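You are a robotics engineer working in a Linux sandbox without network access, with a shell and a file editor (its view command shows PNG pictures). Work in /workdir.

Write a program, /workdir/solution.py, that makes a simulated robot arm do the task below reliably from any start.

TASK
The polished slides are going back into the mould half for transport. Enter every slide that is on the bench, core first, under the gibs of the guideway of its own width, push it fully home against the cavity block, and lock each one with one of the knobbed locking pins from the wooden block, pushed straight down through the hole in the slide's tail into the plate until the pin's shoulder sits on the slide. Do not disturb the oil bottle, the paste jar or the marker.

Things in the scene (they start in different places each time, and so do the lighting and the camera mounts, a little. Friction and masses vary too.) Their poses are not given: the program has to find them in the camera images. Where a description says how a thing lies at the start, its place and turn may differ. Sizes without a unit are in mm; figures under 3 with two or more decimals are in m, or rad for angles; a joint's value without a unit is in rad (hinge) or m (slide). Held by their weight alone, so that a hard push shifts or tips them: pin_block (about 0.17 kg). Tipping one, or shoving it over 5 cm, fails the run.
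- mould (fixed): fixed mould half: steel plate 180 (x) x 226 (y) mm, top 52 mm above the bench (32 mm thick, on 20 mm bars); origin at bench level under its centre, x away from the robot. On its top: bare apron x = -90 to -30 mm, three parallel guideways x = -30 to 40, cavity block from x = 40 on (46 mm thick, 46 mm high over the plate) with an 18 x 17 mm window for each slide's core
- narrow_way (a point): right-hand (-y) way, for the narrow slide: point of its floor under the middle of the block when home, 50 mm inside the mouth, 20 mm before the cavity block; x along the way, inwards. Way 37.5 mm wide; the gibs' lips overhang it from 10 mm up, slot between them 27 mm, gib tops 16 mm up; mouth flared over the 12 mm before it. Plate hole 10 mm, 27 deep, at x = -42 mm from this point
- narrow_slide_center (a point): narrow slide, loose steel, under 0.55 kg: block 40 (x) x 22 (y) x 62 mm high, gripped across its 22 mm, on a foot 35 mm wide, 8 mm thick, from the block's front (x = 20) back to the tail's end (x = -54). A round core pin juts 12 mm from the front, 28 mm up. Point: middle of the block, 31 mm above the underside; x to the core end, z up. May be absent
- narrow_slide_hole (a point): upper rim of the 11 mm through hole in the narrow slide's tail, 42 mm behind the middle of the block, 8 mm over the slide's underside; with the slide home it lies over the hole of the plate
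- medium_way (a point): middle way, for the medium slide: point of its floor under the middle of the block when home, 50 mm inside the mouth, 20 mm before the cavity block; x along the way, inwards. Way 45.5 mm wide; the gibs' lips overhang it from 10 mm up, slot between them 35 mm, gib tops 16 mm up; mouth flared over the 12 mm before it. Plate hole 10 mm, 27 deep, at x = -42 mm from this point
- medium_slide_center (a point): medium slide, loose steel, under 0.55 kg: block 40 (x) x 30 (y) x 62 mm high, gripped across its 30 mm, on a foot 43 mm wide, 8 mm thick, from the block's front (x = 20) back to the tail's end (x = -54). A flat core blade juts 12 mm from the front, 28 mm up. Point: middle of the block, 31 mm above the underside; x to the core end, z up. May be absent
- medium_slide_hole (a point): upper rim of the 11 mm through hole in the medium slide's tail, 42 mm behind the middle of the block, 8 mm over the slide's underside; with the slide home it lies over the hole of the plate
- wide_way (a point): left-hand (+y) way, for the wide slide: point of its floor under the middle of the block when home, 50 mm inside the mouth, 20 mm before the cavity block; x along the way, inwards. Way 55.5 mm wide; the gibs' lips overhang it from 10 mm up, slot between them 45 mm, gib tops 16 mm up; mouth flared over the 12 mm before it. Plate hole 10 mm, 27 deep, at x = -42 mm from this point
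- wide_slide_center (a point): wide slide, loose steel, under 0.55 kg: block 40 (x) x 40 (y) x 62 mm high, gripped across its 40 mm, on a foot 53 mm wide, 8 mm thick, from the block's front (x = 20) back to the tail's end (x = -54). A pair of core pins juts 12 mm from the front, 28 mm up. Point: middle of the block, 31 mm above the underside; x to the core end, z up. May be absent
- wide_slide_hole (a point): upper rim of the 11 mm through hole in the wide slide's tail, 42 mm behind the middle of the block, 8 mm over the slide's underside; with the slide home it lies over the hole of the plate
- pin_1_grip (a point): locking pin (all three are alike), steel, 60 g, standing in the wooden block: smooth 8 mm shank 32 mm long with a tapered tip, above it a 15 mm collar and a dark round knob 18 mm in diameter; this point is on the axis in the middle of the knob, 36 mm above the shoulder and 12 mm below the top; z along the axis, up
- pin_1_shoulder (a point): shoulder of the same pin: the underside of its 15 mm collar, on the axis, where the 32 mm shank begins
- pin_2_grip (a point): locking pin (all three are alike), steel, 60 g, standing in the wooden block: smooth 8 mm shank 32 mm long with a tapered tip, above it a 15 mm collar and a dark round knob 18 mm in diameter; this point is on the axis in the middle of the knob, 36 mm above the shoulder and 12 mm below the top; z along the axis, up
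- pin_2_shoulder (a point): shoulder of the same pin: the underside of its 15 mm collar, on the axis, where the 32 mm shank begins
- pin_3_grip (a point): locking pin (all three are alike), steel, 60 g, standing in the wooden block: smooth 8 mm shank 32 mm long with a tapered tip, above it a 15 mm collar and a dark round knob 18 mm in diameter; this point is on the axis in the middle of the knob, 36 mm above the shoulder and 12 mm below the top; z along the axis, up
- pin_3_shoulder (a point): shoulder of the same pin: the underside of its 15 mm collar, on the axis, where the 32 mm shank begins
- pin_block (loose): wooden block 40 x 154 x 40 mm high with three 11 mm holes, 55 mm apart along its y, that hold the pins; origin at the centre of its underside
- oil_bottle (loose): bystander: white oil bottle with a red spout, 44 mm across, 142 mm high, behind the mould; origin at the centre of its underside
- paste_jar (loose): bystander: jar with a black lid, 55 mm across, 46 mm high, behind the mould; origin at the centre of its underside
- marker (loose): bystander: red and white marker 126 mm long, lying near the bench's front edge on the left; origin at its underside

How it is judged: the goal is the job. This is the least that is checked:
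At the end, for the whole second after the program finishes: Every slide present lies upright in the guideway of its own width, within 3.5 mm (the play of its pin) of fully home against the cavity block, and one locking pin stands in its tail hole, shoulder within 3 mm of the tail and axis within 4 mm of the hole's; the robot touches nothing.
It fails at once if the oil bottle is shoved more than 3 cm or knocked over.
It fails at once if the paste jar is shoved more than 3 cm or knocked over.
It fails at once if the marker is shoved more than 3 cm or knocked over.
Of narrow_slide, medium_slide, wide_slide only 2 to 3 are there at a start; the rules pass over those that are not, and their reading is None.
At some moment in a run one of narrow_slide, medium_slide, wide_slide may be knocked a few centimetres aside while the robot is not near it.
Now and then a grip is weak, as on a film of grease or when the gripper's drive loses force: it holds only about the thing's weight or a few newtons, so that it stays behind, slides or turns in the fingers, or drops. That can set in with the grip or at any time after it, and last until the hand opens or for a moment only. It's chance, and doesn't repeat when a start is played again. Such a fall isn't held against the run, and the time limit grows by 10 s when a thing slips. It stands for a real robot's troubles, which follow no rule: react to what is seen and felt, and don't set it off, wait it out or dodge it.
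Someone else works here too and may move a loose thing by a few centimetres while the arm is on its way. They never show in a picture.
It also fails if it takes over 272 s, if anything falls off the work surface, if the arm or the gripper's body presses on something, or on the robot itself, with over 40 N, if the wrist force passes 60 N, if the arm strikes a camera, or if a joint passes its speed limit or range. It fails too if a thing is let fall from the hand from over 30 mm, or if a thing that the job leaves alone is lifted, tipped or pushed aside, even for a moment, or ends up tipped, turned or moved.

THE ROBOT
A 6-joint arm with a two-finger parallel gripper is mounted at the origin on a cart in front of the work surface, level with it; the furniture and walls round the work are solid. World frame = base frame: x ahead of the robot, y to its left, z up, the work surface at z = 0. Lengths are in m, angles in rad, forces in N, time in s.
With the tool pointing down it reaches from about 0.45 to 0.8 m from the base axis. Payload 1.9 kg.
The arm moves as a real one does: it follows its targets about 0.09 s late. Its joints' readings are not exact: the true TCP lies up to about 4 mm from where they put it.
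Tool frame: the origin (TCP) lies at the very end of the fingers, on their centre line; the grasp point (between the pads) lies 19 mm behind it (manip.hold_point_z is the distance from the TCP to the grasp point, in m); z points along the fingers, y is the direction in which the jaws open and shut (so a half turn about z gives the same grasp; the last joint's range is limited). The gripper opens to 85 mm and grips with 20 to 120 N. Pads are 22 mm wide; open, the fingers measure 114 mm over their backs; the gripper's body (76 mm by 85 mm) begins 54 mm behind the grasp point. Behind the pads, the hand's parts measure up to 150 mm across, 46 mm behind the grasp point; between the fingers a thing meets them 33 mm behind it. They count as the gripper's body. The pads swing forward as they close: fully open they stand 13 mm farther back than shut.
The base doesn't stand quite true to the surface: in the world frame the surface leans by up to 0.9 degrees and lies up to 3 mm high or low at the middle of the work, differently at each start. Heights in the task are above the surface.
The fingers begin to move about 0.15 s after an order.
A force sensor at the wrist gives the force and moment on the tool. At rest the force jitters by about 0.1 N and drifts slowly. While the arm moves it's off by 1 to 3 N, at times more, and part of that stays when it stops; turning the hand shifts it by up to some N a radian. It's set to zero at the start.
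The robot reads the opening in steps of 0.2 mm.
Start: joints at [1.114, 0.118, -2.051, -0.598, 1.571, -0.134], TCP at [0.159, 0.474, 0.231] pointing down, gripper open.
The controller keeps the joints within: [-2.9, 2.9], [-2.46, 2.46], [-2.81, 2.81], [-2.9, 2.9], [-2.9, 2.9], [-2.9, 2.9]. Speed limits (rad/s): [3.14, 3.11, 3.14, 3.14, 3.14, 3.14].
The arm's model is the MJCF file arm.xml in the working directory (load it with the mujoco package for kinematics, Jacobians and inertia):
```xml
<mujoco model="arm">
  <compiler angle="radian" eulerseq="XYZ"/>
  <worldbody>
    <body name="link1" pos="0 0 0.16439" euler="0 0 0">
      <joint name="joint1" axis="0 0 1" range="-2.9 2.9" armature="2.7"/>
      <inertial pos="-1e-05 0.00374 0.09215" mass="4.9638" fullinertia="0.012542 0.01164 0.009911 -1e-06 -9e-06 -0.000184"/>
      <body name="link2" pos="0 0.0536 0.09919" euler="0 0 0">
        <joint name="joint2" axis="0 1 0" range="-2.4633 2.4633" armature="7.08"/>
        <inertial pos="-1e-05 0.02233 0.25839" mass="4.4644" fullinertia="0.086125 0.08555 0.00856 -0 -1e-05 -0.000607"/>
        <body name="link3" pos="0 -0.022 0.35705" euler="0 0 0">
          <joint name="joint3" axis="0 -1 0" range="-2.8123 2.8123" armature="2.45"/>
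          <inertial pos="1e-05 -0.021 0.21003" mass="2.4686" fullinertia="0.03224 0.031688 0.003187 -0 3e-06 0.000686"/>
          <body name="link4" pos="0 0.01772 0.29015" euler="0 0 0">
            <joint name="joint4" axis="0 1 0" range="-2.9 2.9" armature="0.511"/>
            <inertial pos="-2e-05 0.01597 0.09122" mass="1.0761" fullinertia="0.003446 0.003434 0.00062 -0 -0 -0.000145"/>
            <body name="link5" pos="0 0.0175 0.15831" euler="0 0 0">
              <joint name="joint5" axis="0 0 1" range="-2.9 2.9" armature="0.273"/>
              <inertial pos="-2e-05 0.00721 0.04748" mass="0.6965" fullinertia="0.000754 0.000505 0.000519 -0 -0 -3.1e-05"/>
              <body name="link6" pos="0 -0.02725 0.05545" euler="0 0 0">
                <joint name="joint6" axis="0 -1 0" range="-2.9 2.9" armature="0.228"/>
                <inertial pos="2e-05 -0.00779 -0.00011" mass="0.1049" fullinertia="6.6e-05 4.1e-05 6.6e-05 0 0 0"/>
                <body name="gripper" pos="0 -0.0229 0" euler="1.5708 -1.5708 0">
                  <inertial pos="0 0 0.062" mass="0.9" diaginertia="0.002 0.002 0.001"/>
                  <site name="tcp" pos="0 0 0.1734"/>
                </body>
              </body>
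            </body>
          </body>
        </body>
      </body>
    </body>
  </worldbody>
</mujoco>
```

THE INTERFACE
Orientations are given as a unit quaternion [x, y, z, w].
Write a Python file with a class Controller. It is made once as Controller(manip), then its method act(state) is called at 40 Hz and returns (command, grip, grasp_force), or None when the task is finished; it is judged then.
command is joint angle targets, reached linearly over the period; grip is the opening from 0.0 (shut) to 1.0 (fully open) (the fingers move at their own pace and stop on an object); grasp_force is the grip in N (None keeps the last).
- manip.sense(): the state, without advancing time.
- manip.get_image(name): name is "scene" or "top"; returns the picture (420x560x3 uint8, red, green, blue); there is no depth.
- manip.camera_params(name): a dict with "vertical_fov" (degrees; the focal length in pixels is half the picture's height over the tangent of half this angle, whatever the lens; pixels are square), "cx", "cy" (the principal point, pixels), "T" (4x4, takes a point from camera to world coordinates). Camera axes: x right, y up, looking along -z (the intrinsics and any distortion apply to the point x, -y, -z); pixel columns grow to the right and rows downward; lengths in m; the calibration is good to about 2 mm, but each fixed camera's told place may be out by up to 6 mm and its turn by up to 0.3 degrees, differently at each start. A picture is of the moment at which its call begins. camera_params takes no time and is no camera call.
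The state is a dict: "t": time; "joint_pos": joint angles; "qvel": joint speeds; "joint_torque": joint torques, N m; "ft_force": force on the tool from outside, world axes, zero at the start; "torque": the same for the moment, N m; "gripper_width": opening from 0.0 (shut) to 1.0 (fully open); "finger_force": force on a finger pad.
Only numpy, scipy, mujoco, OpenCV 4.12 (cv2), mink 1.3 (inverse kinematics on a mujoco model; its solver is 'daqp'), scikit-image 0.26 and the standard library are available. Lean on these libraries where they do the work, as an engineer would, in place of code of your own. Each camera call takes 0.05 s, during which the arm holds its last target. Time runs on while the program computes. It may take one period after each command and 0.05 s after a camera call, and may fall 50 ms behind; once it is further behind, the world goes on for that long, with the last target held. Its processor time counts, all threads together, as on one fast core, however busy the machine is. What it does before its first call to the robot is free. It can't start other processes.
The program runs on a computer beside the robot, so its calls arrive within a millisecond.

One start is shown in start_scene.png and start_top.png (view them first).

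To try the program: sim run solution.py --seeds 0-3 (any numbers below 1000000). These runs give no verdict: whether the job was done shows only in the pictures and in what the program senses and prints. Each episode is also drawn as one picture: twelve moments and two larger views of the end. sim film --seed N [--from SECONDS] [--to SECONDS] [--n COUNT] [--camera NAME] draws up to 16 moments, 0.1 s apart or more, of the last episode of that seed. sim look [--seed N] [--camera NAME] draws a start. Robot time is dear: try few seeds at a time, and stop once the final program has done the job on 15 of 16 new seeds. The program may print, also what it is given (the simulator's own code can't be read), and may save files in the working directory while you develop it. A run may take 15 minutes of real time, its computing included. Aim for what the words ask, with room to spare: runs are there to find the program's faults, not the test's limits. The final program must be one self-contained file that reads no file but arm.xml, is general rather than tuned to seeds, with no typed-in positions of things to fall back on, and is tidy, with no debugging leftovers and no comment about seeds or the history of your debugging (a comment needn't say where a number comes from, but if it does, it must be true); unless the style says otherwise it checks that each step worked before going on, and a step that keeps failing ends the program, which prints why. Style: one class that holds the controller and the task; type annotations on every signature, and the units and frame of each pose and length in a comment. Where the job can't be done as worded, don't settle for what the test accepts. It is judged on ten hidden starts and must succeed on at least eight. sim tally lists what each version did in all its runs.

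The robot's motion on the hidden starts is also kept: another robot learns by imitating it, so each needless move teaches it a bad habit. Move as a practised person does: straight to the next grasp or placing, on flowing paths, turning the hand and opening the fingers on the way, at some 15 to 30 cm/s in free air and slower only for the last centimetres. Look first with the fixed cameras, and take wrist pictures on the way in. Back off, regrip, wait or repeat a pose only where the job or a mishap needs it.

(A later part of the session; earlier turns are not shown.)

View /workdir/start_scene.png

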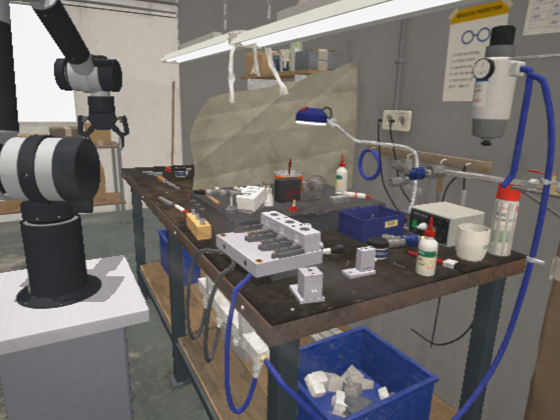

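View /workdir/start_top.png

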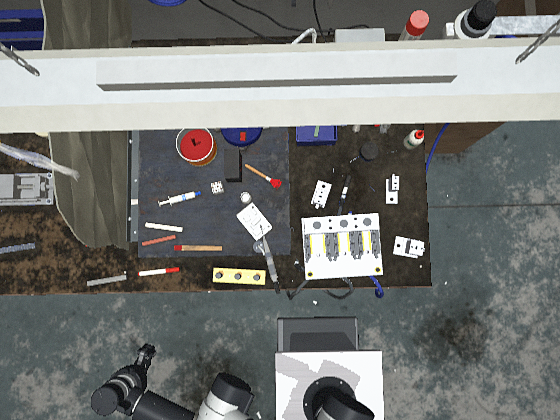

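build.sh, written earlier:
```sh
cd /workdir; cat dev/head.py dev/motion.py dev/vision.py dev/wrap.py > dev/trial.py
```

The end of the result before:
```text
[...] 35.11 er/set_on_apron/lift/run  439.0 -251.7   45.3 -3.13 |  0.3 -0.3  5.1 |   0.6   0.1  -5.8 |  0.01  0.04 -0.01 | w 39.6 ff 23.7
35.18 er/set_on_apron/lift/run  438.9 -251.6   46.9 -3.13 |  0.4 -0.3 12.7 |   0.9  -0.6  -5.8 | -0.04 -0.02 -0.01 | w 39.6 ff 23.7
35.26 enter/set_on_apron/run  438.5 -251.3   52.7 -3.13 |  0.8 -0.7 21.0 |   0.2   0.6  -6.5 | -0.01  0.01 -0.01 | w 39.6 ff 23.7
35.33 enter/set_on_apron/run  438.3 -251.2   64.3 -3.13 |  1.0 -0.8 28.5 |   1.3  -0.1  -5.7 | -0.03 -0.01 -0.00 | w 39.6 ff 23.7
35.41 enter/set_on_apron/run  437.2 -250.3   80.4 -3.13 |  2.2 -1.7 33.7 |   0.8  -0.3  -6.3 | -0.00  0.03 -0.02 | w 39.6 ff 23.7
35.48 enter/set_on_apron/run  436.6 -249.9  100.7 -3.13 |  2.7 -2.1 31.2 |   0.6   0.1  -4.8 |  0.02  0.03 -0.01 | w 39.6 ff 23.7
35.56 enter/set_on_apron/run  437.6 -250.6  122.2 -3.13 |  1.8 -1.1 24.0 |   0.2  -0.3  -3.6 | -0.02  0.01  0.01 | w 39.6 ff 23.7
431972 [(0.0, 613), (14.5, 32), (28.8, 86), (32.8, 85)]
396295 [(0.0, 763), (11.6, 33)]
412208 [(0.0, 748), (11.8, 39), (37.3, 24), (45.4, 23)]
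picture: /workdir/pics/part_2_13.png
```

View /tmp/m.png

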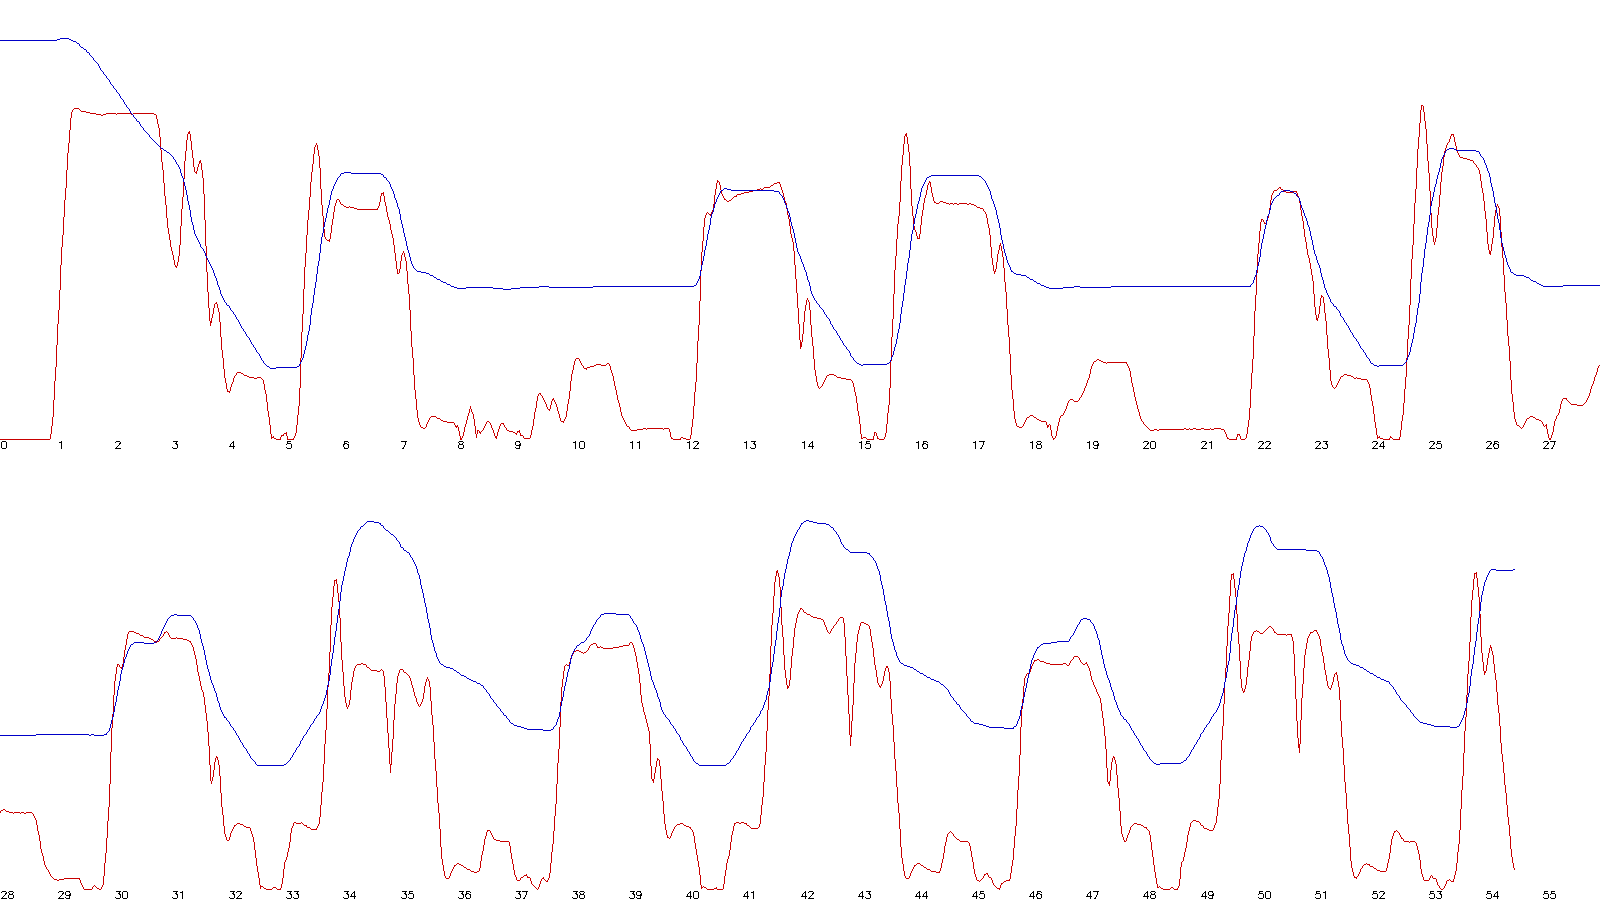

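```bash
cd /workdir; cat > /tmp/e4.py <<'E'
from ed import F
m=F('motion.py')
m.r("        over_clutter = self._ease((track[:, 1] - CLUTTER_Y) / 0.08 + 1)\n","        over_clutter = self._ease((np.maximum(track[:, 1], goal[1]) - CLUTTER_Y) / 0.08 + 1)\n")
m.r("weights + 0.0015 ** 2","weights + 0.0017 ** 2")
m.r("found[0] - grip_x, 0.0013","found[0] - grip_x, 0.0020")
m.fn('_enter','''
    def _enter(self, name: str) -> Steps:
        """Take a slide from wherever it stands and bring it home in its way."""
        centred = False     # whether the fingers have centred it along its length
        for _ in range(TRIES):
            if name in self.unsure:
                yield from self._find_again(name)
            slide = self.poses[name]
            x, y, yaw = self._in_mould(slide)
            in_way = (slide[2] == PLATE_TOP and x > ENTRY_X and abs(y - WAY_Y[name]) < 0.004
                      and abs(yaw) < 0.12)
            if in_way:
                slide = self._way_pose(name, x)
            plan = self._plan_grasp(name, slide)
            if plan is None and in_way:
                raise RuntimeError("there is no room for the hand beside it")
            if plan is None:
                centred = yield from self._shift(name)
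                continue
            pick, entry, self.opening = plan
            if (yield from self._approach(name, pick, SLIDE_TOP - SLIDE_GRIP[2])):
                break
        else:
            raise RuntimeError("there is no way to take hold of it")
        self.unsure.add(name)
        yield from self._grasp(WIDTH[name])

        # At home the hand will stand grip_x + lever . offset (m) ahead of the block's middle.
        heading, forward = self._heading(slide), self._heading(self.poses["mould"])
        grip_x = heading @ (self.hand[:3] - (self._to_arm(slide[:3]) if centred else slide[:3]))
        lever = np.r_[(forward if centred else forward - heading)[:2], 0, 0]
        if not in_way:
            entry[:3] -= forward * min(self._doubt(lever) - 0.0017, 0.005)
            yield from self._set_on_apron(name, entry)
        yield from self._push_home(name, grip_x, lever)
        self.unsure.discard(name)
        self.loose.remove(name)
        yield from self._release(WIDTH[name] + 0.018, look=True)
''')
m.fn('_push_home','''
    def _push_home(self, name: str, grip_x: float, lever: Array) -> Steps:
        """Push the held slide home, where the hand should stand grip_x + lever . offset (m) ahead
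        of the middle of its block, and learn the frames' offset from where it does stand."""
        home = self._way_pose(name, HOME_X)
        axes = Rotation.from_euler("z", home[3]).as_matrix()
        end = home[:3] + axes[:, 0] * (grip_x + lever @ self.offset)
        doubt = self._doubt(lever)
        for stalls in range(4):
            wrench = yield from self._push(name, end, doubt)
            contact = self.hand.copy()
            yield self._command(np.r_[contact[:3] - 0.0004 * axes[:, 0], self.target[3:]])
            left = (end - contact[:3]) @ axes[:, 0]
            if left < 0.004 + 2 * doubt:
                break
            # Caught before the mouth, the side force or else the moment tells at which corner;
            # caught further in, it sits askew in the fingers.
            outside = HOME_X - left < MOUTH_X - 0.004
            sideways = wrench[:3] @ axes[:, 1]
            side = np.sign(sideways if abs(sideways) > 5 else -wrench[5]) * outside
            self.dbg('stall', left, wrench, side)
            yield from self._move(self.target + np.r_[axes @ (-0.003, 0.005 * side, 0), 0, 0], 0.03)
            if stalls or not outside:
                yield from self._regrip(self.target)
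                self.slipped = True
        else:
            raise RuntimeError("the slide sticks in its way")

        found = (contact[:3] - home[:3]) @ axes
        self._learn(np.r_[axes[:2, 1], 0, 0], found[1], 0.0010)
        if not self.slipped:
            self._learn(lever, found[0] - grip_x, 0.0020)
        self.dbg('home', name, found * 1e3, left * 1e3, doubt * 1e3, lever, self.offset * 1e3)
        self.poses[name], self.homed[name] = home, found[1]

    def _push(self, name: str, end: Array, doubt: float) -> Steps:
        """Push the held slide along its way, yielding sideways and up, until it is stopped, which
        should be with the hand at end +- doubt (m, arm frame).  Returns the wrench then."""
        axes = Rotation.from_euler("z", self.poses["mould"][3]).as_matrix()
        in_flare = 0.04 if self.homed else 0.02     # m/s; the first slide may miss the flare
        for _ in range(round(10 / DT)):
            self._check_grip()
            wrench = self.wrenches[-1] - self.tare
            force = wrench[:3] @ axes
            if force[0] < -9 - min(abs(force[1]), 8):
                return wrench
            left = (end - self.target[:3]) @ axes[:, 0]
            self.poses[name] = self._way_pose(name, HOME_X - max(left, 0.0))
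            if left < -0.005 - 2 * doubt:
                break
            speed = min(np.interp(HOME_X - left - MOUTH_X, (-0.004, 0.006), (in_flare, 0.07)),
                        np.interp(left - 2 * doubt, (0, 0.012), (CREEP, 0.07)), self.speed + 0.008)
            speed *= np.clip(1.4 - np.hypot(*force[:2]) / 9, 0.15, 1)
            give = (force - force.clip((0, -2, 1), (0, 2, 6))) * (0, 0.0012, 0.0004)
            yield self._step(axes @ (give + (speed, 0, 0)))
        raise RuntimeError("no stop was felt at home")
''')
m.r('''(CREEP, 0.07)), self.speed + 0.008)
            speed *= np.clip(1.4 - np.hypot(*force[:2]) / 9, 0.15, 1)
''','''(CREEP, 0.07)))
            speed = min(speed * np.clip(1.4 - np.hypot(*force[:2]) / 9, 0.15, 1), self.speed + 0.008)
''')
m.r('''        if self.loose:
            return
''','''        if self.loose:
            raise RuntimeError("a slide has been shifted")
''')
m.r("if short < 0.011:","if short < (0.018 if self.slipped else 0.011):")
m.w()
v=F('vision.py')
v.r("< HOME_X - 0.003","< HOME_X - 0.002")
v.r(".mean() < 0.45",".mean() < 0.62")
v.w()
E
cd /tmp && python e4.py && cd /workdir && sh dev/build.sh && cp dev/trial.py dev/inject.py && cat >> dev/inject.py <<'E'

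_Logged = Controller
class Controller(_Logged):
    n = 0; pin_done = False
    def _check_grip(s):
        # let the second slide go 18 mm over the apron, turned; let the first pin go just inside the block
        if s.held > .02 and len(s.homed) == 1 and s.n == 0 and s.target[2] < .128 and abs(s._in_mould(s.target[:4])[0] + .07) < .01 and abs(s._in_mould(s.target[:4])[1]) < .1:
            s.n = 1; s.opening = s.held + .02; s.held = 0.0; s.target[3] += .15
            raise RuntimeError('INJECTED drop')
        if s.held > .02 and len(s.homed) == 0 and not hasattr(s, 'w') and s.poses[s.loose[0]] is not None and any(s.poses[n][2] > 0 and s._in_mould(s.poses[n])[0] > -.03 for n in s.loose):
            s.w = 1; raise RuntimeError('INJECTED stop in way')
        if s.held == KNOB and not s.pin_done and s.target[2] > s.taken_at[2] + .01:
            s.pin_done = True; s.opening = .04; s.held = 0.0
            raise RuntimeError('INJECTED pin stays')
        super()._check_grip()
E
sim run dev/inject.py --seeds 19,22 | cut -c1-330
```

```text
seed 19: ran (34.28 s, 1.45 s of it while the program computed)
  peaks (forces smoothed over 0.04 s; joint_speed as a share of its limit): {'wrist_N': 47.97, 'joint_speed': 0.61}; upsets: ['wide_slide knocked at 12.3 s']
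  printed:
    log 387785
       [0.0] [('wide', 343, 0.9), ('medium', 254, 0.81), ('narrow', 216, 0.84)]
       [0.0] shift medium 0.04 0.07 [ 0.012 -0.003  0.     0.   ]
       [11.3] landed 0.718 7.008
       [12.0] stall 0.081 [-12.135   0.04   10.945   0.218   2.415   0.197] -1.0
    13.4 s, entering the medium slide: INJECTED stop in way
       [15.2] again [(array([ 0.481, -0.002,  0.052, -0.106]), 39.51506805419922, 0.3630480724424203), (array([ 0.481, -0.002,  0.052, -0.103]), 23.352890014648438, 0.21194463797669338), (array([ 0.48 , -0.   ,  0.068, -0.096]), 21.147216796875, 0.19072946378467515)]
    17.9 s, entering the medium slide: the fingers closed to 33 mm, not 30
       [19.4] again [(array([ 0.482, -0.002,  0.052, -0.13 ]), 36.318450927734375, 0.40098304309090804), (array([ 0.482, -0.002,  0.052, -0.114]), 16.556411743164062, 0.18210213245554274), (array([ 0.481, -0.   ,  0.068, -0.105]), 13.202430725097656, 0.14469438134535473)]
    22.2 s, entering the medium slide: the fingers closed to 32 mm, not 30
       [23.6] again [(array([ 0.483, -0.002,  0.052, -0.123]), 36.61187744140625, 0.2960561173246997), (array([ 0.438, -0.056,  0.052,  4.608]), 134.63357543945312, 0.30937022922951607)]
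    27.5 s, entering the medium slide: the fingers closed to 0 mm, not 30
       [28.9] again [(array([ 0.483, -0.002,  0.052, -0.124]), 36.82678985595703, 0.41070934307649276), (array([ 0.483, -0.001,  0.052, -0.09 ]), 14.569267272949219, 0.16214312480137383), (array([ 0.482, -0.   ,  0.068, -0.096]), 13.161529541015625, 0.14636964743286573)]
    32.2 s, entering the medium slide: the fingers closed to 33 mm, not 30
    stopped: entering the medium slide failed 5 times
seed 22: ran (52.44 s, 0.79 s of it while the program computed)
  peaks (forces smoothed over 0.04 s; joint_speed as a share of its limit): {'wrist_N': 34.21, 'joint_speed': 0.63}
  printed:
    log 430489
       [0.0] [('wide', 370, 0.88), ('medium', 302, 0.84), ('narrow', 60, 0.22)]
       [8.0] landed -0.723 5.746
    9.4 s, entering the medium slide: INJECTED stop in way
       [11.2] again [(array([ 0.563, -0.102,  0.052,  0.055]), 94.0474624633789, 0.6043593197510027), (array([ 0.563, -0.102,  0.052,  0.059]), 86.70606994628906, 0.5485472852920394), (array([ 0.562, -0.099,  0.068,  0.063]), 84.26390838623047, 0.5330480791848331)]
       [15.2] home medium [-3.361  0.646 44.985] -0.992 1.7 [0. 0. 0. 0.] [-1.278  0.602 -1.742 -1.359]
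    19.6 s, entering the wide slide: INJECTED drop
       [21.0] again [(array([ 0.44 , -0.035,  0.   ,  0.03 ]), 368.8600883483887, 0.8546166471678642)]
       [24.9] landed -0.386 5.602
       [26.9] home wide [-5.797  0.842 45.47 ] 0.884 1.7 [-0.     0.012  0.     0.   ] [-1.256  0.692 -2.66  -1.298]
    30.8 s, locking the wide slide: INJECTED pin stays
       [32.2] again [(array([ 0.381,  0.313,  0.   , -0.053]), 444.9817199707031, 0.6486270609838733)]
       [32.2] knob 0.0 0.3907078
       [32.2] knob 0.055 0.34077492
       [32.2] knob -0.055 0.39302653
       [38.1] touch 31.302 True [-0.873  0.271  7.378  0.145  0.132 -0.009]
       [39.1] weak 8.392 [ 0.193 -0.337  0.045 -1.475 -0.001]
       [39.9] pin wide [3.497 0.147] 1.951 7.909 True
       [39.9] follow block [-2.34   0.288  0.    -0.366] 0.644 1.0
       [40.2] knobfit [ 1.398 -0.275]
       [46.3] inspect pin wide 2 0.3215556
       [49.7] pin medium [3.713 0.154] 0.31 9.581 False
       [49.8] follow block [-1.148 -0.024  0.    19.831] 0.675 1.0
    done: wide, medium home and locked
seed 19 drawn, picture: /workdir/pics/film_39_19.png
seed 22 drawn, picture: /workdir/pics/film_39_22.png
2 run
```

```bash
cd /workdir; cat dev/head.py dev/motion.py
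```

```bash
cd /workdir; cat dev/vision.py; cat dev/wrap.py; cat dev/build.sh; cat /tmp/ed.py; tail -60 dev/inject.py
```

```text
"""Put the slides back into the mould half and lock each one with a pin.

Things are found by drawing their shapes over the top camera's picture.  The slides are set
on the apron and pushed home by feel; then the pins are fetched and pushed in.

Units: m, rad, N and s, except the outlines of the shapes, which are drawn in mm.
Frames: "seen" is the world frame as the top camera tells it, with the bench at z = 0; "arm" is
the world frame as the joint readings tell it.  They differ by some mm, learnt from the contacts.
A thing's pose is [x, y, z, yaw] of its origin, on its underside, in the seen frame.
A hand pose is [x, y, z, yaw, lean] of the grasp point in the arm frame: fingers down, jaws
across the yaw direction, the wrist leaning towards that direction by lean.
"""
from collections import Counter, deque
from collections.abc import Generator, Iterable, Sequence
from typing import Any

import cv2
import mujoco
import numpy as np
from scipy.spatial.transform import Rotation

Array = np.ndarray
Command = tuple[Array, float, float]        # joint targets (rad), opening (0..1), grip (N)
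Steps = Generator[Command, None, Any]       # a piece of the task, one command per period
Part = tuple[int, list[Array]]              # a tone and its quadrilaterals (mm, own frame)
Shape = tuple[Array, Array, Array]          # quads (m, own frame), part-by-quad table, tones
Solid = tuple[Array, Sequence[float], float, float]     # pose; x0, x1, y0, y1; rounding; top (m)
View = tuple[str, Array, Array, Array]      # camera, picture, background, usable pixels

DT = 0.025                                  # s, control period
TRIES = 5                                   # for each slide and each pin
PICTURE = (420, 560)                        # rows, columns
BLUR = 1.7                                  # pixels, width of an edge in the pictures
BRIGHT, SHADED, DARK = range(3)             # tones of a shape's faces

# Slides (slide frame), m.
WIDTH = {"narrow": 0.022, "medium": 0.030, "wide": 0.040}       # of the block
SLIDE_TOP, TAIL_TOP, HOLE_X = 0.062, 0.008, -0.042
SLIDE_LENGTH = 0.040                                            # of the block
SLIDE_GRIP = np.array([-0.003, 0.0, 0.046])                     # place of the grasp point
CROSS_GRIP = np.array([0.0, 0.0, 0.060])                        # the same, end to end over the core
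# Mould (mould frame), m.
WAY_Y = {"narrow": -0.0735, "medium": -0.0060, "wide": 0.0705}  # measured in top pictures
PLATE_TOP, GIB_TOP, CAVITY_TOP = 0.052, 0.068, 0.098
ENTRY_X, MOUTH_X, HOME_X = -0.068, -0.050, 0.020                # of the middle of a slide's block
# Pins and their block (block frame), m.
PIN_Y = (0.0, 0.055, -0.055)                # in order of use: the one nearest the clutter last
BLOCK_TOP, SHANK, KNOB, PIN_TOP = 0.040, 0.032, 0.018, 0.048
PIN_GRIP = 0.042                            # grasp point over the pin's shoulder
# The left of the bench (seen frame, m) is taken up by a tray and tools, which are passed over.
CLUTTER_Y, CLUTTER_TOP = 0.16, 0.135
# Robot.
STROKE, FINGER_TIP = 0.085, 0.019           # m: full opening; finger ends below the grasp point
SENSOR = 0.18                               # m, of the force sensor over the grasp point
# The hand's outline, m: half thickness, reach outside the pad's face, height over the grasp point.
FINGER = ((0.011, 0.015, -FINGER_TIP), (0.014, 0.024, 0.022), (0.014, 0.033, 0.030))
BODY = (0.038, 0.043, 0.054)                # its half thickness, half width and lower end
GRIP = 22.0                                 # N, light: things slip before the wrist is overloaded
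WRIST_LIMIT, ELBOW_LIMIT = 2.87, 2.56       # rad, used range of joints 6 and 3
SPEED, ACCEL, TURN_SPEED = 0.30, 0.9, 1.9   # m/s, m/s^2, rad/s in free air
GENTLE, CREEP = 0.055, 0.010                # m/s: close to things; into a contact
UP = np.array([0.0, 0.0, 1.0, 0.0, 0.0])    # in a hand pose


class Controller:
    """Sees, plans and moves; the task is a generator that yields one command per period."""

    def __init__(self, manip: Any) -> None:
        self.manip = manip
        self.model = mujoco.MjModel.from_xml_path("arm.xml")
        self.data = mujoco.MjData(self.model)
        self.shapes = {name: self._slide_shape(name, False) for name in WIDTH}
        self.shapes |= {f"{name} in way": self._slide_shape(name, True) for name in WIDTH}
        self.shapes["mould"] = self._mould_shape()
        self.shapes["pin"] = self._shape(self._pin_parts(0, 0))
        self.cameras: dict[str, tuple[Array, float, Array]] = {}    # pose, focal length, centre
        for name in ("top", "scene"):
            told = manip.camera_params(name)
            focal = PICTURE[0] / 2 / np.tan(np.radians(told["vertical_fov"]) / 2)
            self.cameras[name] = np.array(told["T"]), focal, np.array([told["cx"], told["cy"]])

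        self.state = manip.sense()
        self.joints = np.array(self.state["joint_pos"])     # rad, last command
        self.hand = self._hand_pose(self.joints)            # measured hand pose
        self.target = self.hand.copy()                      # commanded hand pose
        self.speed = 0.0                                    # m/s, of the target
        self.opening = STROKE                               # m, as commanded
        self.wrenches: deque[Array] = deque(maxlen=4)       # N and N m, world axes
        self.tare = np.zeros(6)                             # the same, with nothing touched
        self.held = 0.0                                     # m, width of the thing in the hand
        self.taken_at = self.hand                           # hand pose where it was taken
        self.slipped = False                                # whether it has moved in the fingers

        self.poses: dict[str, Array] = {}                   # of "mould", "block" and the slides
        self.pictures: dict[str, tuple[Array, Array]] = {}  # what gave a pose; its usable pixels
        self.background = np.zeros(PICTURE, np.float32)     # top picture without the slides
        self.fixtures: list[Solid] = []                     # mould, bystanders, things bumped into
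        self.unsure: set[str] = set()                       # things that need finding again
        self.loose: list[str] = []                          # slides that are not home
        self.homed: dict[str, float] = {}                   # the others: felt y of the way, m
        self.locked: dict[str, Array] = {}                  # top picture before the pin went in
        self.pins = list(PIN_Y)                             # pins still in the block
        # Arm frame against seen frame: shift in x and y (m), slope of the bench along x and y.
        self.offset = np.zeros(4)
        self.spread = np.diag([0.0045, 0.004, 0.008, 0.008]) ** 2      # its covariance
        self.pin_shift = np.zeros(2)                        # m, where a pin went in less its aim
        self.script = self._task()

    def act(self, state: dict[str, Any]) -> Command | None:
        self.state = state
        self.hand = self._hand_pose(state["joint_pos"])
        self.wrenches.append(np.r_[state["ft_force"], state["torque"]])
        return next(self.script, None)

    # ------------------------------------------------------------------ the task

    def _task(self) -> Steps:
        """Slides first, then pins, then a last look; a step that goes wrong is tried again."""
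        try:
            self._survey()
        except RuntimeError as trouble:
            print(f"stopped: {trouble}")
            return
        failures: Counter[str] = Counter()
        while True:
            unlocked = [name for name in WAY_Y if name in self.homed and name not in self.locked]
            if self.loose:
                name = max(self.loose, key=self._priority)
                step, job = f"entering the {name} slide", self._enter(name)
            elif unlocked:
                step, job = f"locking the {unlocked[-1]} slide", self._lock(unlocked[-1])
            else:
                step, job = "the last look", self._finish()
            try:
                if (yield from job):
                    print(f"done: {', '.join(self.locked)} home and locked")
                    return
            except RuntimeError as trouble:
                failures[step] += 1
                print(f"{self.state['t']:.1f} s, {step}: {trouble}")
                yield from self._put_back()
                if failures[step] >= TRIES:
                    print(f"stopped: {step} failed {TRIES} times")
                    yield from self._move(self.target + 0.08 * UP)
                    return

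    def _priority(self, name: str) -> float:
        """A slide on the mould is in the way of the others; else the leftmost comes first."""
        return self.poses[name][1] + 10 * self.poses[name][2]

    def _enter(self, name: str) -> Steps:
        """Take a slide from wherever it stands and bring it home in its way."""
        centred = False     # whether the fingers have centred it along its length
        for _ in range(TRIES):
            if name in self.unsure:
                yield from self._find_again(name)
            slide = self.poses[name]
            x, y, yaw = self._in_mould(slide)
            in_way = (slide[2] == PLATE_TOP and x > ENTRY_X and abs(y - WAY_Y[name]) < 0.004
                      and abs(yaw) < 0.12)
            if in_way:
                slide = self._way_pose(name, x)
            plan = self._plan_grasp(name, slide)
            if plan is None and in_way:
                raise RuntimeError("there is no room for the hand beside it")
            if plan is None:
                centred = yield from self._shift(name)
                continue
            pick, entry, self.opening = plan
            if (yield from self._approach(name, pick, SLIDE_TOP - SLIDE_GRIP[2])):
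                break
        else:
            raise RuntimeError("there is no way to take hold of it")
        self.unsure.add(name)
        yield from self._grasp(WIDTH[name])

        # At home the hand will stand grip_x + lever . offset (m) ahead of the block's middle.
        heading, forward = self._heading(slide), self._heading(self.poses["mould"])
        grip_x = heading @ (self.hand[:3] - (self._to_arm(slide[:3]) if centred else slide[:3]))
        lever = np.r_[(forward if centred else forward - heading)[:2], 0, 0]
        if not in_way:
            entry[:3] -= forward * min(self._doubt(lever) - 0.0017, 0.005)
            yield from self._set_on_apron(name, entry)
        yield from self._push_home(name, grip_x, lever)
        self.unsure.discard(name)
        self.loose.remove(name)
        yield from self._release(WIDTH[name] + 0.018, look=True)

    def _plan_grasp(self, name: str, slide: Array) -> tuple[Array, Array, float] | None:
        """Hand poses for taking a slide at the given pose and for setting it on the apron, and the
        opening (m); None if the hand has no room there or the wrist cannot turn that far."""
        places = slide, self._way_pose(name, ENTRY_X), self._way_pose(name, HOME_X)
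        for lean in np.arange(0, 0.36, 0.05):   # leaning outwards unfolds the elbow near the base
            if abs(self._solve(self._hold(places[1], SLIDE_GRIP, 0, lean))[2]) < ELBOW_LIMIT:
                break
        opening = self._room(name, self._hold(slide, SLIDE_GRIP, 0, lean), WIDTH[name])
        best, least = None, np.inf
        for turn, tilt in ((0, lean), (np.pi, -lean)) if opening else ():
            poses = [self._hold(place, SLIDE_GRIP, turn, tilt) for place in places]
            wrist = np.array([self._solve(pose)[5] for pose in poses])
            travel = abs(wrist[0] - self.joints[5]) + abs(wrist[1] - wrist[0])
            if np.abs(wrist).max() < WRIST_LIMIT and travel < least:
                best, least = (poses[0], poses[1], opening), travel
        return best

    def _hold(self, slide: Array, point: Array, turn: float, lean: float = 0.0) -> Array:
        """Hand pose at a point (m, slide frame) of a slide, turned against it by turn (rad)."""
        pose = np.r_[self._to_arm(self._place(slide, point)), slide[3] + turn, lean]
        pose[3] += 2 * np.pi * np.round(self._solve(pose)[5] / (2 * np.pi))
        return pose

    def _room(self, name: str, pose: Array, width: float) -> float:
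        """The opening (m) with which the hand can safely come down to pose round a slide of that
        width (m); 0 if there is none."""
        turn = Rotation.from_euler("yz", pose[[4, 3]])
        for opening in width + np.array([0.030, 0.025, 0.020]):
            corners = np.array([(a, opening / 2 + b, c) for a, b, c in FINGER] + [BODY])
            points = [corners * (x, y, 1) for x in (-1, 0, 1) for y in (-1, 1)]
            points = pose[:3] + turn.apply(np.concatenate(points)) - np.r_[self.offset[:2], 0]
            if self._clearance(points, name) > 0.002 + np.sqrt(self.spread[:2, :2].max()):
                return float(opening)
        return 0.0

    def _plan_shift(self, name: str) -> tuple[Array, float, float, Array]:
        """The least move that gives a slide a pose it can be taken from.  Returns the hand pose
        for that move, the width there and the opening (m), and the slide's new pose."""
        slide = self.poses[name]
        grasps = [(self._hold(slide, CROSS_GRIP, turn), SLIDE_LENGTH) for turn in (1.57, -1.57)]
        grasps += [(self._hold(slide, SLIDE_GRIP * (0, 0, 1), turn), WIDTH[name]) for turn in (0, np.pi)]
        grasps = [(pose, width, self._room(name, pose, width)) for pose, width in grasps]
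        outline = [(x, y * (WIDTH[name] / 2 + 0.0065), 0.012)
                   for x in (-0.054, -0.015, 0.030) for y in (-1, 1)]
        moves = np.array([(0, side, 0, turn) for side in (0, 0.012, -0.012, 0.024, -0.024)
                          for turn in (0, 0.2, -0.2, 0.4, -0.4, 0.8, -0.8, 1.2, -1.2)][1:])
        for move in moves[np.argsort(np.abs(moves) @ (0, 1, 0, 0.025))]:
            goal = np.r_[self._place(slide, move[:3]), slide[3] + move[3]]
            if self._clearance(self._place(goal, outline), name) < 0.010:
                continue
            plan = self._plan_grasp(name, goal)
            if plan is None:
                continue
            best, least = None, np.inf
            for pose, width, opening in grasps:
                wrist = self._solve(pose)[5] - np.array([0, move[3]])
                travel = abs(wrist[0] - self.joints[5]) + abs(self._solve(plan[0])[5] - wrist[1])
                travel += 10 * (width != SLIDE_LENGTH)
                after = pose + np.r_[goal - slide, 0]
                if (opening and np.abs(wrist).max() < WRIST_LIMIT and travel < least
                        and self._room(name, after, width)):
                    best, least = (pose, width, opening, goal), travel
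            if best is not None:
                return best
        raise RuntimeError("it is boxed in")

    def _shift(self, name: str) -> Steps:
        """Move a slide a little to where it can be taken properly, and let go of it there; true
< truncated lines 257-477 >
...        return True
        # If the thing turns out to be where it was, the finger met something beside it.
        force, moment = np.split(self.wrenches[-1], 2)
        side = np.sign((moment - np.cross(-SENSOR * UP[:3], force)) @ self._heading(pick))
        finger = self._place(self.hand, (0, side * (self.opening / 2 + 0.028), -FINGER_TIP))
        before = self.poses[name]
        yield from self._find_again(name)
        self.dbg('phantom', side, finger, self.poses[name] - before)
        if np.linalg.norm(self.poses[name][:2] - before[:2]) < 0.004:
            centre = np.r_[finger[:2] - self.offset[:2], 0, 0]
            self.fixtures.append((centre, (0, 0, 0, 0), 0.020, finger[2] + 0.005))
        raise RuntimeError("the fingers landed on something")

    def _last_sight(self, path: Array, outline: Array, share: float) -> int:
        """The last period of a timed path at which the arm, lagging, leaves that share of a mask
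        of the top picture in sight."""
        for moment in range(len(path), 4, -4):
            if self._uncovered(self._solve(path[moment - 4]))[outline].mean() > share:
                return moment
        return 0

    def _grasp(self, width: float) -> Steps:
        """Close the fingers on a thing of the given width (m) and check that it is held."""
        self.opening, self.slipped = 0.0, False
        self.tare = np.mean(self.wrenches, axis=0)
        squeezed = 0
        for _ in range(round(1.2 / DT)):
            yield self._command(self.target)
            squeezed += self.state["finger_force"] > 0.2 * GRIP
            if squeezed >= 4:
                break
        gap = self.state["gripper_width"] * STROKE
        if abs(gap - width + 0.001) > 0.003:
            yield from self._release(max(gap, width) + 0.018)
            raise RuntimeError(f"the fingers closed to {gap * 1e3:.0f} mm, not {width * 1e3:.0f}")
        self.held, self.taken_at = width, self.target.copy()

    def _lift(self, goal: Array, hang: float, stretch: float, name: str = "") -> Steps:
        """Start to carry the held thing, which reaches hang (m) below the grasp point, to goal,
        gently for the first stretch (m); if the grip gives as it leaves its place, take it afresh.
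        Returns the rest of the timed path."""
        for retries in (2, 1, 0):
            path = self._timed(self._route(goal, hang, skip=name), CREEP, gently=(stretch, 0.0))
            while path[0, 2] < self.taken_at[2] + 0.025 and not (self.slipped and retries):
                if not (yield from self._run(path[:1])):
                    raise RuntimeError("it does not come free")
                path = path[1:]
            if not (self.slipped and retries):
                break
            print(f"{self.state['t']:.1f} s: the grip is weak, taking it afresh")
            yield from self._brake(path)
            yield from self._lower(self.taken_at[2], (self.taken_at[2] + 0.004, np.inf))
            yield from self._regrip(self.taken_at)
        return path

    def _release(self, opening: float, look: bool = False) -> Steps:
        """Open the fingers to the given width (m) and wait until they are well on their way;
        look uses the wait for a picture."""
        self.held, self.opening = 0.0, opening
        for tick in range(round(1.0 / DT)):
            yield self._command(self.target)
            if look and tick == 0:
                self._refresh()
            if self.state["gripper_width"] * STROKE > opening - 0.010:
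                break

    def _regrip(self, pose: Array) -> Steps:
        """Let the held thing settle where it stands and take it afresh at the given hand pose."""
        width = self.held
        yield from self._release(width + 0.016)
        yield from self._move(pose, 0.08)
        yield from self._grasp(width)

    def _check_grip(self) -> None:
        """Notice a slip by the change in finger force; raise if the thing has left the fingers."""
        if self.held and self.state["gripper_width"] * STROKE < self.held - 0.006:
            self.opening, self.held = self.held + 0.022, 0.0
            raise RuntimeError("it slipped out of the fingers")
        if self.held and not 0.8 < self.state["finger_force"] / GRIP < 1.4:
            if not self.slipped: self.dbg('weak', self.state["finger_force"], self.hand - self.taken_at)
            self.slipped = True

    def _put_back(self) -> Steps:
        """After a mishap: come to rest, and set down whatever is still held where it was taken."""
        for _ in range(4):
            yield self._command(self.target)
        width = self.held
        if not width:
            return
        try:
            if self.target[2] > self.taken_at[2] + 0.010:
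                above = self.taken_at + (0.006 + SHANK * (width == KNOB)) * UP
                yield from self._run(self._timed(self._route(above, SHANK + PIN_GRIP), CREEP))
            if width == KNOB:
                yield from self._seat_pin(self.taken_at, 0.004)
            else:
                yield from self._lower(self.taken_at[2] - 0.012)
        except RuntimeError as trouble:
            print(f"putting it back: {trouble}")
        yield from self._release(width + 0.018)

    def _make_way(self, points: Sequence[Array], radius: float) -> Steps:
        """Move the empty hand by the least that lets the top camera see the given places
        (m, seen frame) and radius (m) round them."""
        mask = np.zeros(PICTURE, np.uint8)
        for pixel in self._project("top", np.array(points)):
            cv2.circle(mask, pixel.round().astype(int), round(radius / 0.0028), 1, -1)
        wanted = mask > 0
        if self._uncovered(self.state["joint_pos"])[wanted].all() and self.target[2] > 0.17:
            return
        for angle in np.outer(np.arange(0, 0.9, 0.06), (1, -1)).ravel():
            goal = self.target + (0, 0, 0, angle, -self.target[4])
            goal[:3] = self._place(np.r_[0, 0, 0, angle], self.target[:3])
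            goal[:2] *= max(1, 0.43 / np.hypot(*goal[:2]))
            goal[2] = 0.20
            if self._uncovered(self._solve(goal))[wanted].all():
                break
        yield from self._run(self._timed(self._route(goal, FINGER_TIP, goal[2])))
        for _ in range(4):
            yield self._command(self.target)

    # ------------------------------------------------------------------ moving

    def _hand_pose(self, joints: Array) -> Array:
        """Hand pose at the given joint angles (rad)."""
        self.data.qpos[:] = joints
        mujoco.mj_kinematics(self.model, self.data)
        axes = self.data.site_xmat[0].reshape(3, 3)
        yaw = np.arctan2(axes[0, 1], -axes[1, 1])
        yaw += 2 * np.pi * np.round((joints[0] - joints[5] - yaw) / (2 * np.pi))
        return np.r_[self.data.site_xpos[0] - self.manip.hold_point_z * axes[:, 2], yaw,
                     -np.arcsin(axes[2, 0])]

    def _solve(self, pose: Array) -> Array:
        """Joint angles (rad) for a hand pose, by Newton's method; the last joint is not wrapped."""
        turn = Rotation.from_euler("xyz", [np.pi, pose[4], pose[3]])
        tcp = pose[:3] + turn.apply((0, 0, self.manip.hold_point_z))
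        bearing = np.arctan2(pose[1], pose[0]) - 0.13
        joints = np.r_[bearing, self.joints[1:4], np.pi / 2, bearing - pose[3]]
        jacobian = np.zeros((6, 6))
        for _ in range(20):
            self.data.qpos[:] = joints
            mujoco.mj_kinematics(self.model, self.data)
            mujoco.mj_comPos(self.model, self.data)
            mujoco.mj_jacSite(self.model, self.data, jacobian[:3], jacobian[3:], 0)
            now = Rotation.from_matrix(self.data.site_xmat[0].reshape(3, 3))
            error = np.r_[tcp - self.data.site_xpos[0], (turn * now.inv()).as_rotvec()]
            step = np.linalg.solve(jacobian, error)
            joints += step / max(1, np.abs(step).max() / 0.4)
            if np.abs(step).max() < 1e-3:
                break
        return joints

    def _command(self, pose: Array) -> Command:
        """The command that takes the hand to a pose within this period."""
        self.speed = float(np.linalg.norm(pose[:3] - self.target[:3])) / DT
        self.target, self.joints = pose.copy(), self._solve(pose)
        return self.joints, self.opening / STROKE, GRIP

    def _step(self, velocity: Array) -> Command:
        """The command for one period at a velocity (m/s, arm frame)."""
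        return self._command(self.target + np.r_[velocity * DT, 0, 0])

    def _brake(self, path: Array) -> Steps:
        """Come to rest along what is left of a timed path."""
        ticks = np.cumsum(np.linspace(0.85, 0, 7))
        path = np.r_[[self.target], path]
        for pose in np.array([np.interp(ticks, range(len(path)), c) for c in path.T]).T:
            yield self._command(pose)

    def _route(self, goal: Array, hang: float, least: float = 0.0, skip: str = "") -> Array:
        """Hand poses from the target to goal: up, round the base, and down.  In between, the hand
        is at least least (m) high and what reaches hang (m) below it clears all but slide skip."""
        start, t = self.target, np.linspace(0, 1, 30)
        bend = min(0.5, 0.07 / (np.linalg.norm(goal[:2] - start[:2]) + 1e-6))
        along = np.r_[bend * t ** 2, bend + (1 - 2 * bend) * t, 1 - bend * (1 - t) ** 2]
        a, b = (np.r_[np.hypot(*p[:2]), np.arctan2(p[1], p[0]), p[3:]] for p in (start, goal))
        radius, angle, yaw, lean = (a + np.outer(along, b - a)).T
        track = np.c_[radius * np.cos(angle), radius * np.sin(angle)]

        tops = [solid[3] for solid in self._solids(skip) if self._gaps(solid, track).min() < 0.07]
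        height = max(least, max(tops, default=0.0) + hang + 0.022)
        over_clutter = self._ease((np.maximum(track[:, 1], goal[1]) - CLUTTER_Y) / 0.08 + 1)
        z = height + max(0.0, CLUTTER_TOP + hang + 0.018 - height) * over_clutter
        z += max(0.0, start[2] - z[0]) * (1 - self._ease(along))
        z += max(0.0, goal[2] - z[-1]) * self._ease(along)
        z[:30] -= min(0.04, z[0] - start[2]) * (1 - t) ** 2
        z[-30:] -= min(0.04, z[-1] - goal[2]) * t ** 2
        return np.r_[[start], np.c_[track, z, yaw, lean], [goal]]

    @staticmethod
    def _ease(x: Array) -> Array:
        """A smooth step from 0 at x = 0 to 1 at x = 1."""
        return np.sin(np.pi / 2 * x.clip(0, 1)) ** 2

    def _solids(self, skip: str) -> list[Solid]:
        """All that the hand must keep clear of, but for the slide skip."""
        solids = list(self.fixtures)
        for name, pose in self.poses.items():
            if name in WIDTH and name != skip:
                half = WIDTH[name] / 2
                solids += [(pose, (-0.02, 0.032, -half, half), 0.0, pose[2] + SLIDE_TOP),
                           (pose, (-0.054, 0.02, -half - 0.007, half + 0.007), 0.0, pose[2] + 0.012)]
        return solids

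    def _gaps(self, solid: Solid, points: Array) -> Array:
        """Level distances (m) of points (seen frame) from a solid."""
        pose, (x0, x1, y0, y1), rounding, _ = solid
        c, s = np.cos(pose[3]), np.sin(pose[3])
        local = (points[:, :2] - pose[:2]) @ np.array([[c, -s], [s, c]])
        return np.linalg.norm(local - local.clip((x0, y0), (x1, y1)), axis=1) - rounding

    def _clearance(self, points: Array, skip: str) -> float:
        """Least level distance (m) of points (seen frame) from the solids that reach up to them."""
        return min(self._gaps(solid, points)[points[:, 2] < solid[3] + 0.004].min(initial=1.0)
                   for solid in self._solids(skip))

    def _timed(self, path: Array, final: float = 0.0, top: float = SPEED,
               gently: tuple[float, float] = (0.0, 0.0)) -> Array:
        """One hand pose per period along a path, from the present speed to final, at up to top
        (m/s).  gently gives the lengths (m) of a slow stretch at the start and at the end."""
        metric = np.array([1, 1, 1, SPEED / TURN_SPEED, SPEED])
        length = np.r_[0, np.cumsum(np.linalg.norm(np.diff(path, axis=0) * metric, axis=1) + 1e-9)]
        s = np.linspace(0, length[-1], int(length[-1] / 0.002) + 4)
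        points = np.array([np.interp(s, length, column) for column in path.T]).T
        bend = np.linalg.norm(np.gradient(np.gradient(points * metric, s, axis=0), s, axis=0), axis=1)
        square = np.minimum(top ** 2, 1.5 * ACCEL / (bend + 1e-6))      # of the speed
        square[(s < gently[0]) | (s > s[-1] - gently[1])] = GENTLE ** 2
        square[0], square[-1] = min(self.speed, top) ** 2, final ** 2
        gained, shed = 2 * ACCEL * s, 1.4 * ACCEL * s
        square = np.minimum.accumulate(square - gained) + gained
        square = np.minimum.accumulate((square + shed)[::-1])[::-1] - shed
        speed = np.sqrt(square.clip(1e-8))
        time = np.r_[0, np.cumsum(2 * np.diff(s) / (speed[1:] + speed[:-1]))]
        ticks = np.linspace(0, time[-1], int(time[-1] / DT) + 2)[1:]
        return np.array([np.interp(ticks, time, column) for column in points.T]).T

    def _run(self, path: Array) -> Steps:
        """Follow timed hand poses; stop and return false on meeting resistance."""
        limit = np.linalg.norm(self.wrenches[-1][:3]) + 12
        for pose in path:
            yield self._command(pose)
            self._check_grip()
            if np.linalg.norm(self.wrenches[-1][:3]) > limit:
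                self.dbg('bump', self.wrenches[-1], self.hand)
                yield self._command(np.r_[self.hand[:3], self.target[3:]] + 0.001 * UP)
                self.speed = 0.0
                return False
        return True

    def _move(self, goal: Array, top: float = SPEED) -> Steps:
        """Move straight to a hand pose at up to top (m/s); false on meeting resistance."""
        return (yield from self._run(self._timed(np.array([self.target, goal]), 0.0, top)))

    def _lower(self, floor: float, quick: tuple[float, float] = (0.0, 0.0),
               press: float = 3.5) -> Steps:
        """Go down, yielding sideways, until the hand presses with press (N): true; or to floor
        (m, arm frame): false.  Between the two heights of quick no contact is expected."""
        for tick in range(round(12 / DT)):
            if tick <= 4 and np.linalg.norm(self.wrenches[-1][:3]) < np.linalg.norm(self.tare[:3]) + 6:
                self.tare = np.mean(self.wrenches, axis=0)
            force = (self.wrenches[-1] - self.tare)[:3]
            if force[2] > press:
                yield self._command(np.r_[self.target[:2], self.hand[2] + 0.0002, self.target[3:]])
                return True
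            if self.target[2] < floor:
                break
            down = 0.045 if quick[0] < self.target[2] < quick[1] else 1.5 * CREEP
            down *= np.clip(1.5 - np.hypot(*force[:2]) / 6, 0.3, 1)
            yield self._step(np.r_[0.0015 * (force[:2] - force[:2].clip(-2, 2)), -down])
            self._check_grip()
        return False
```

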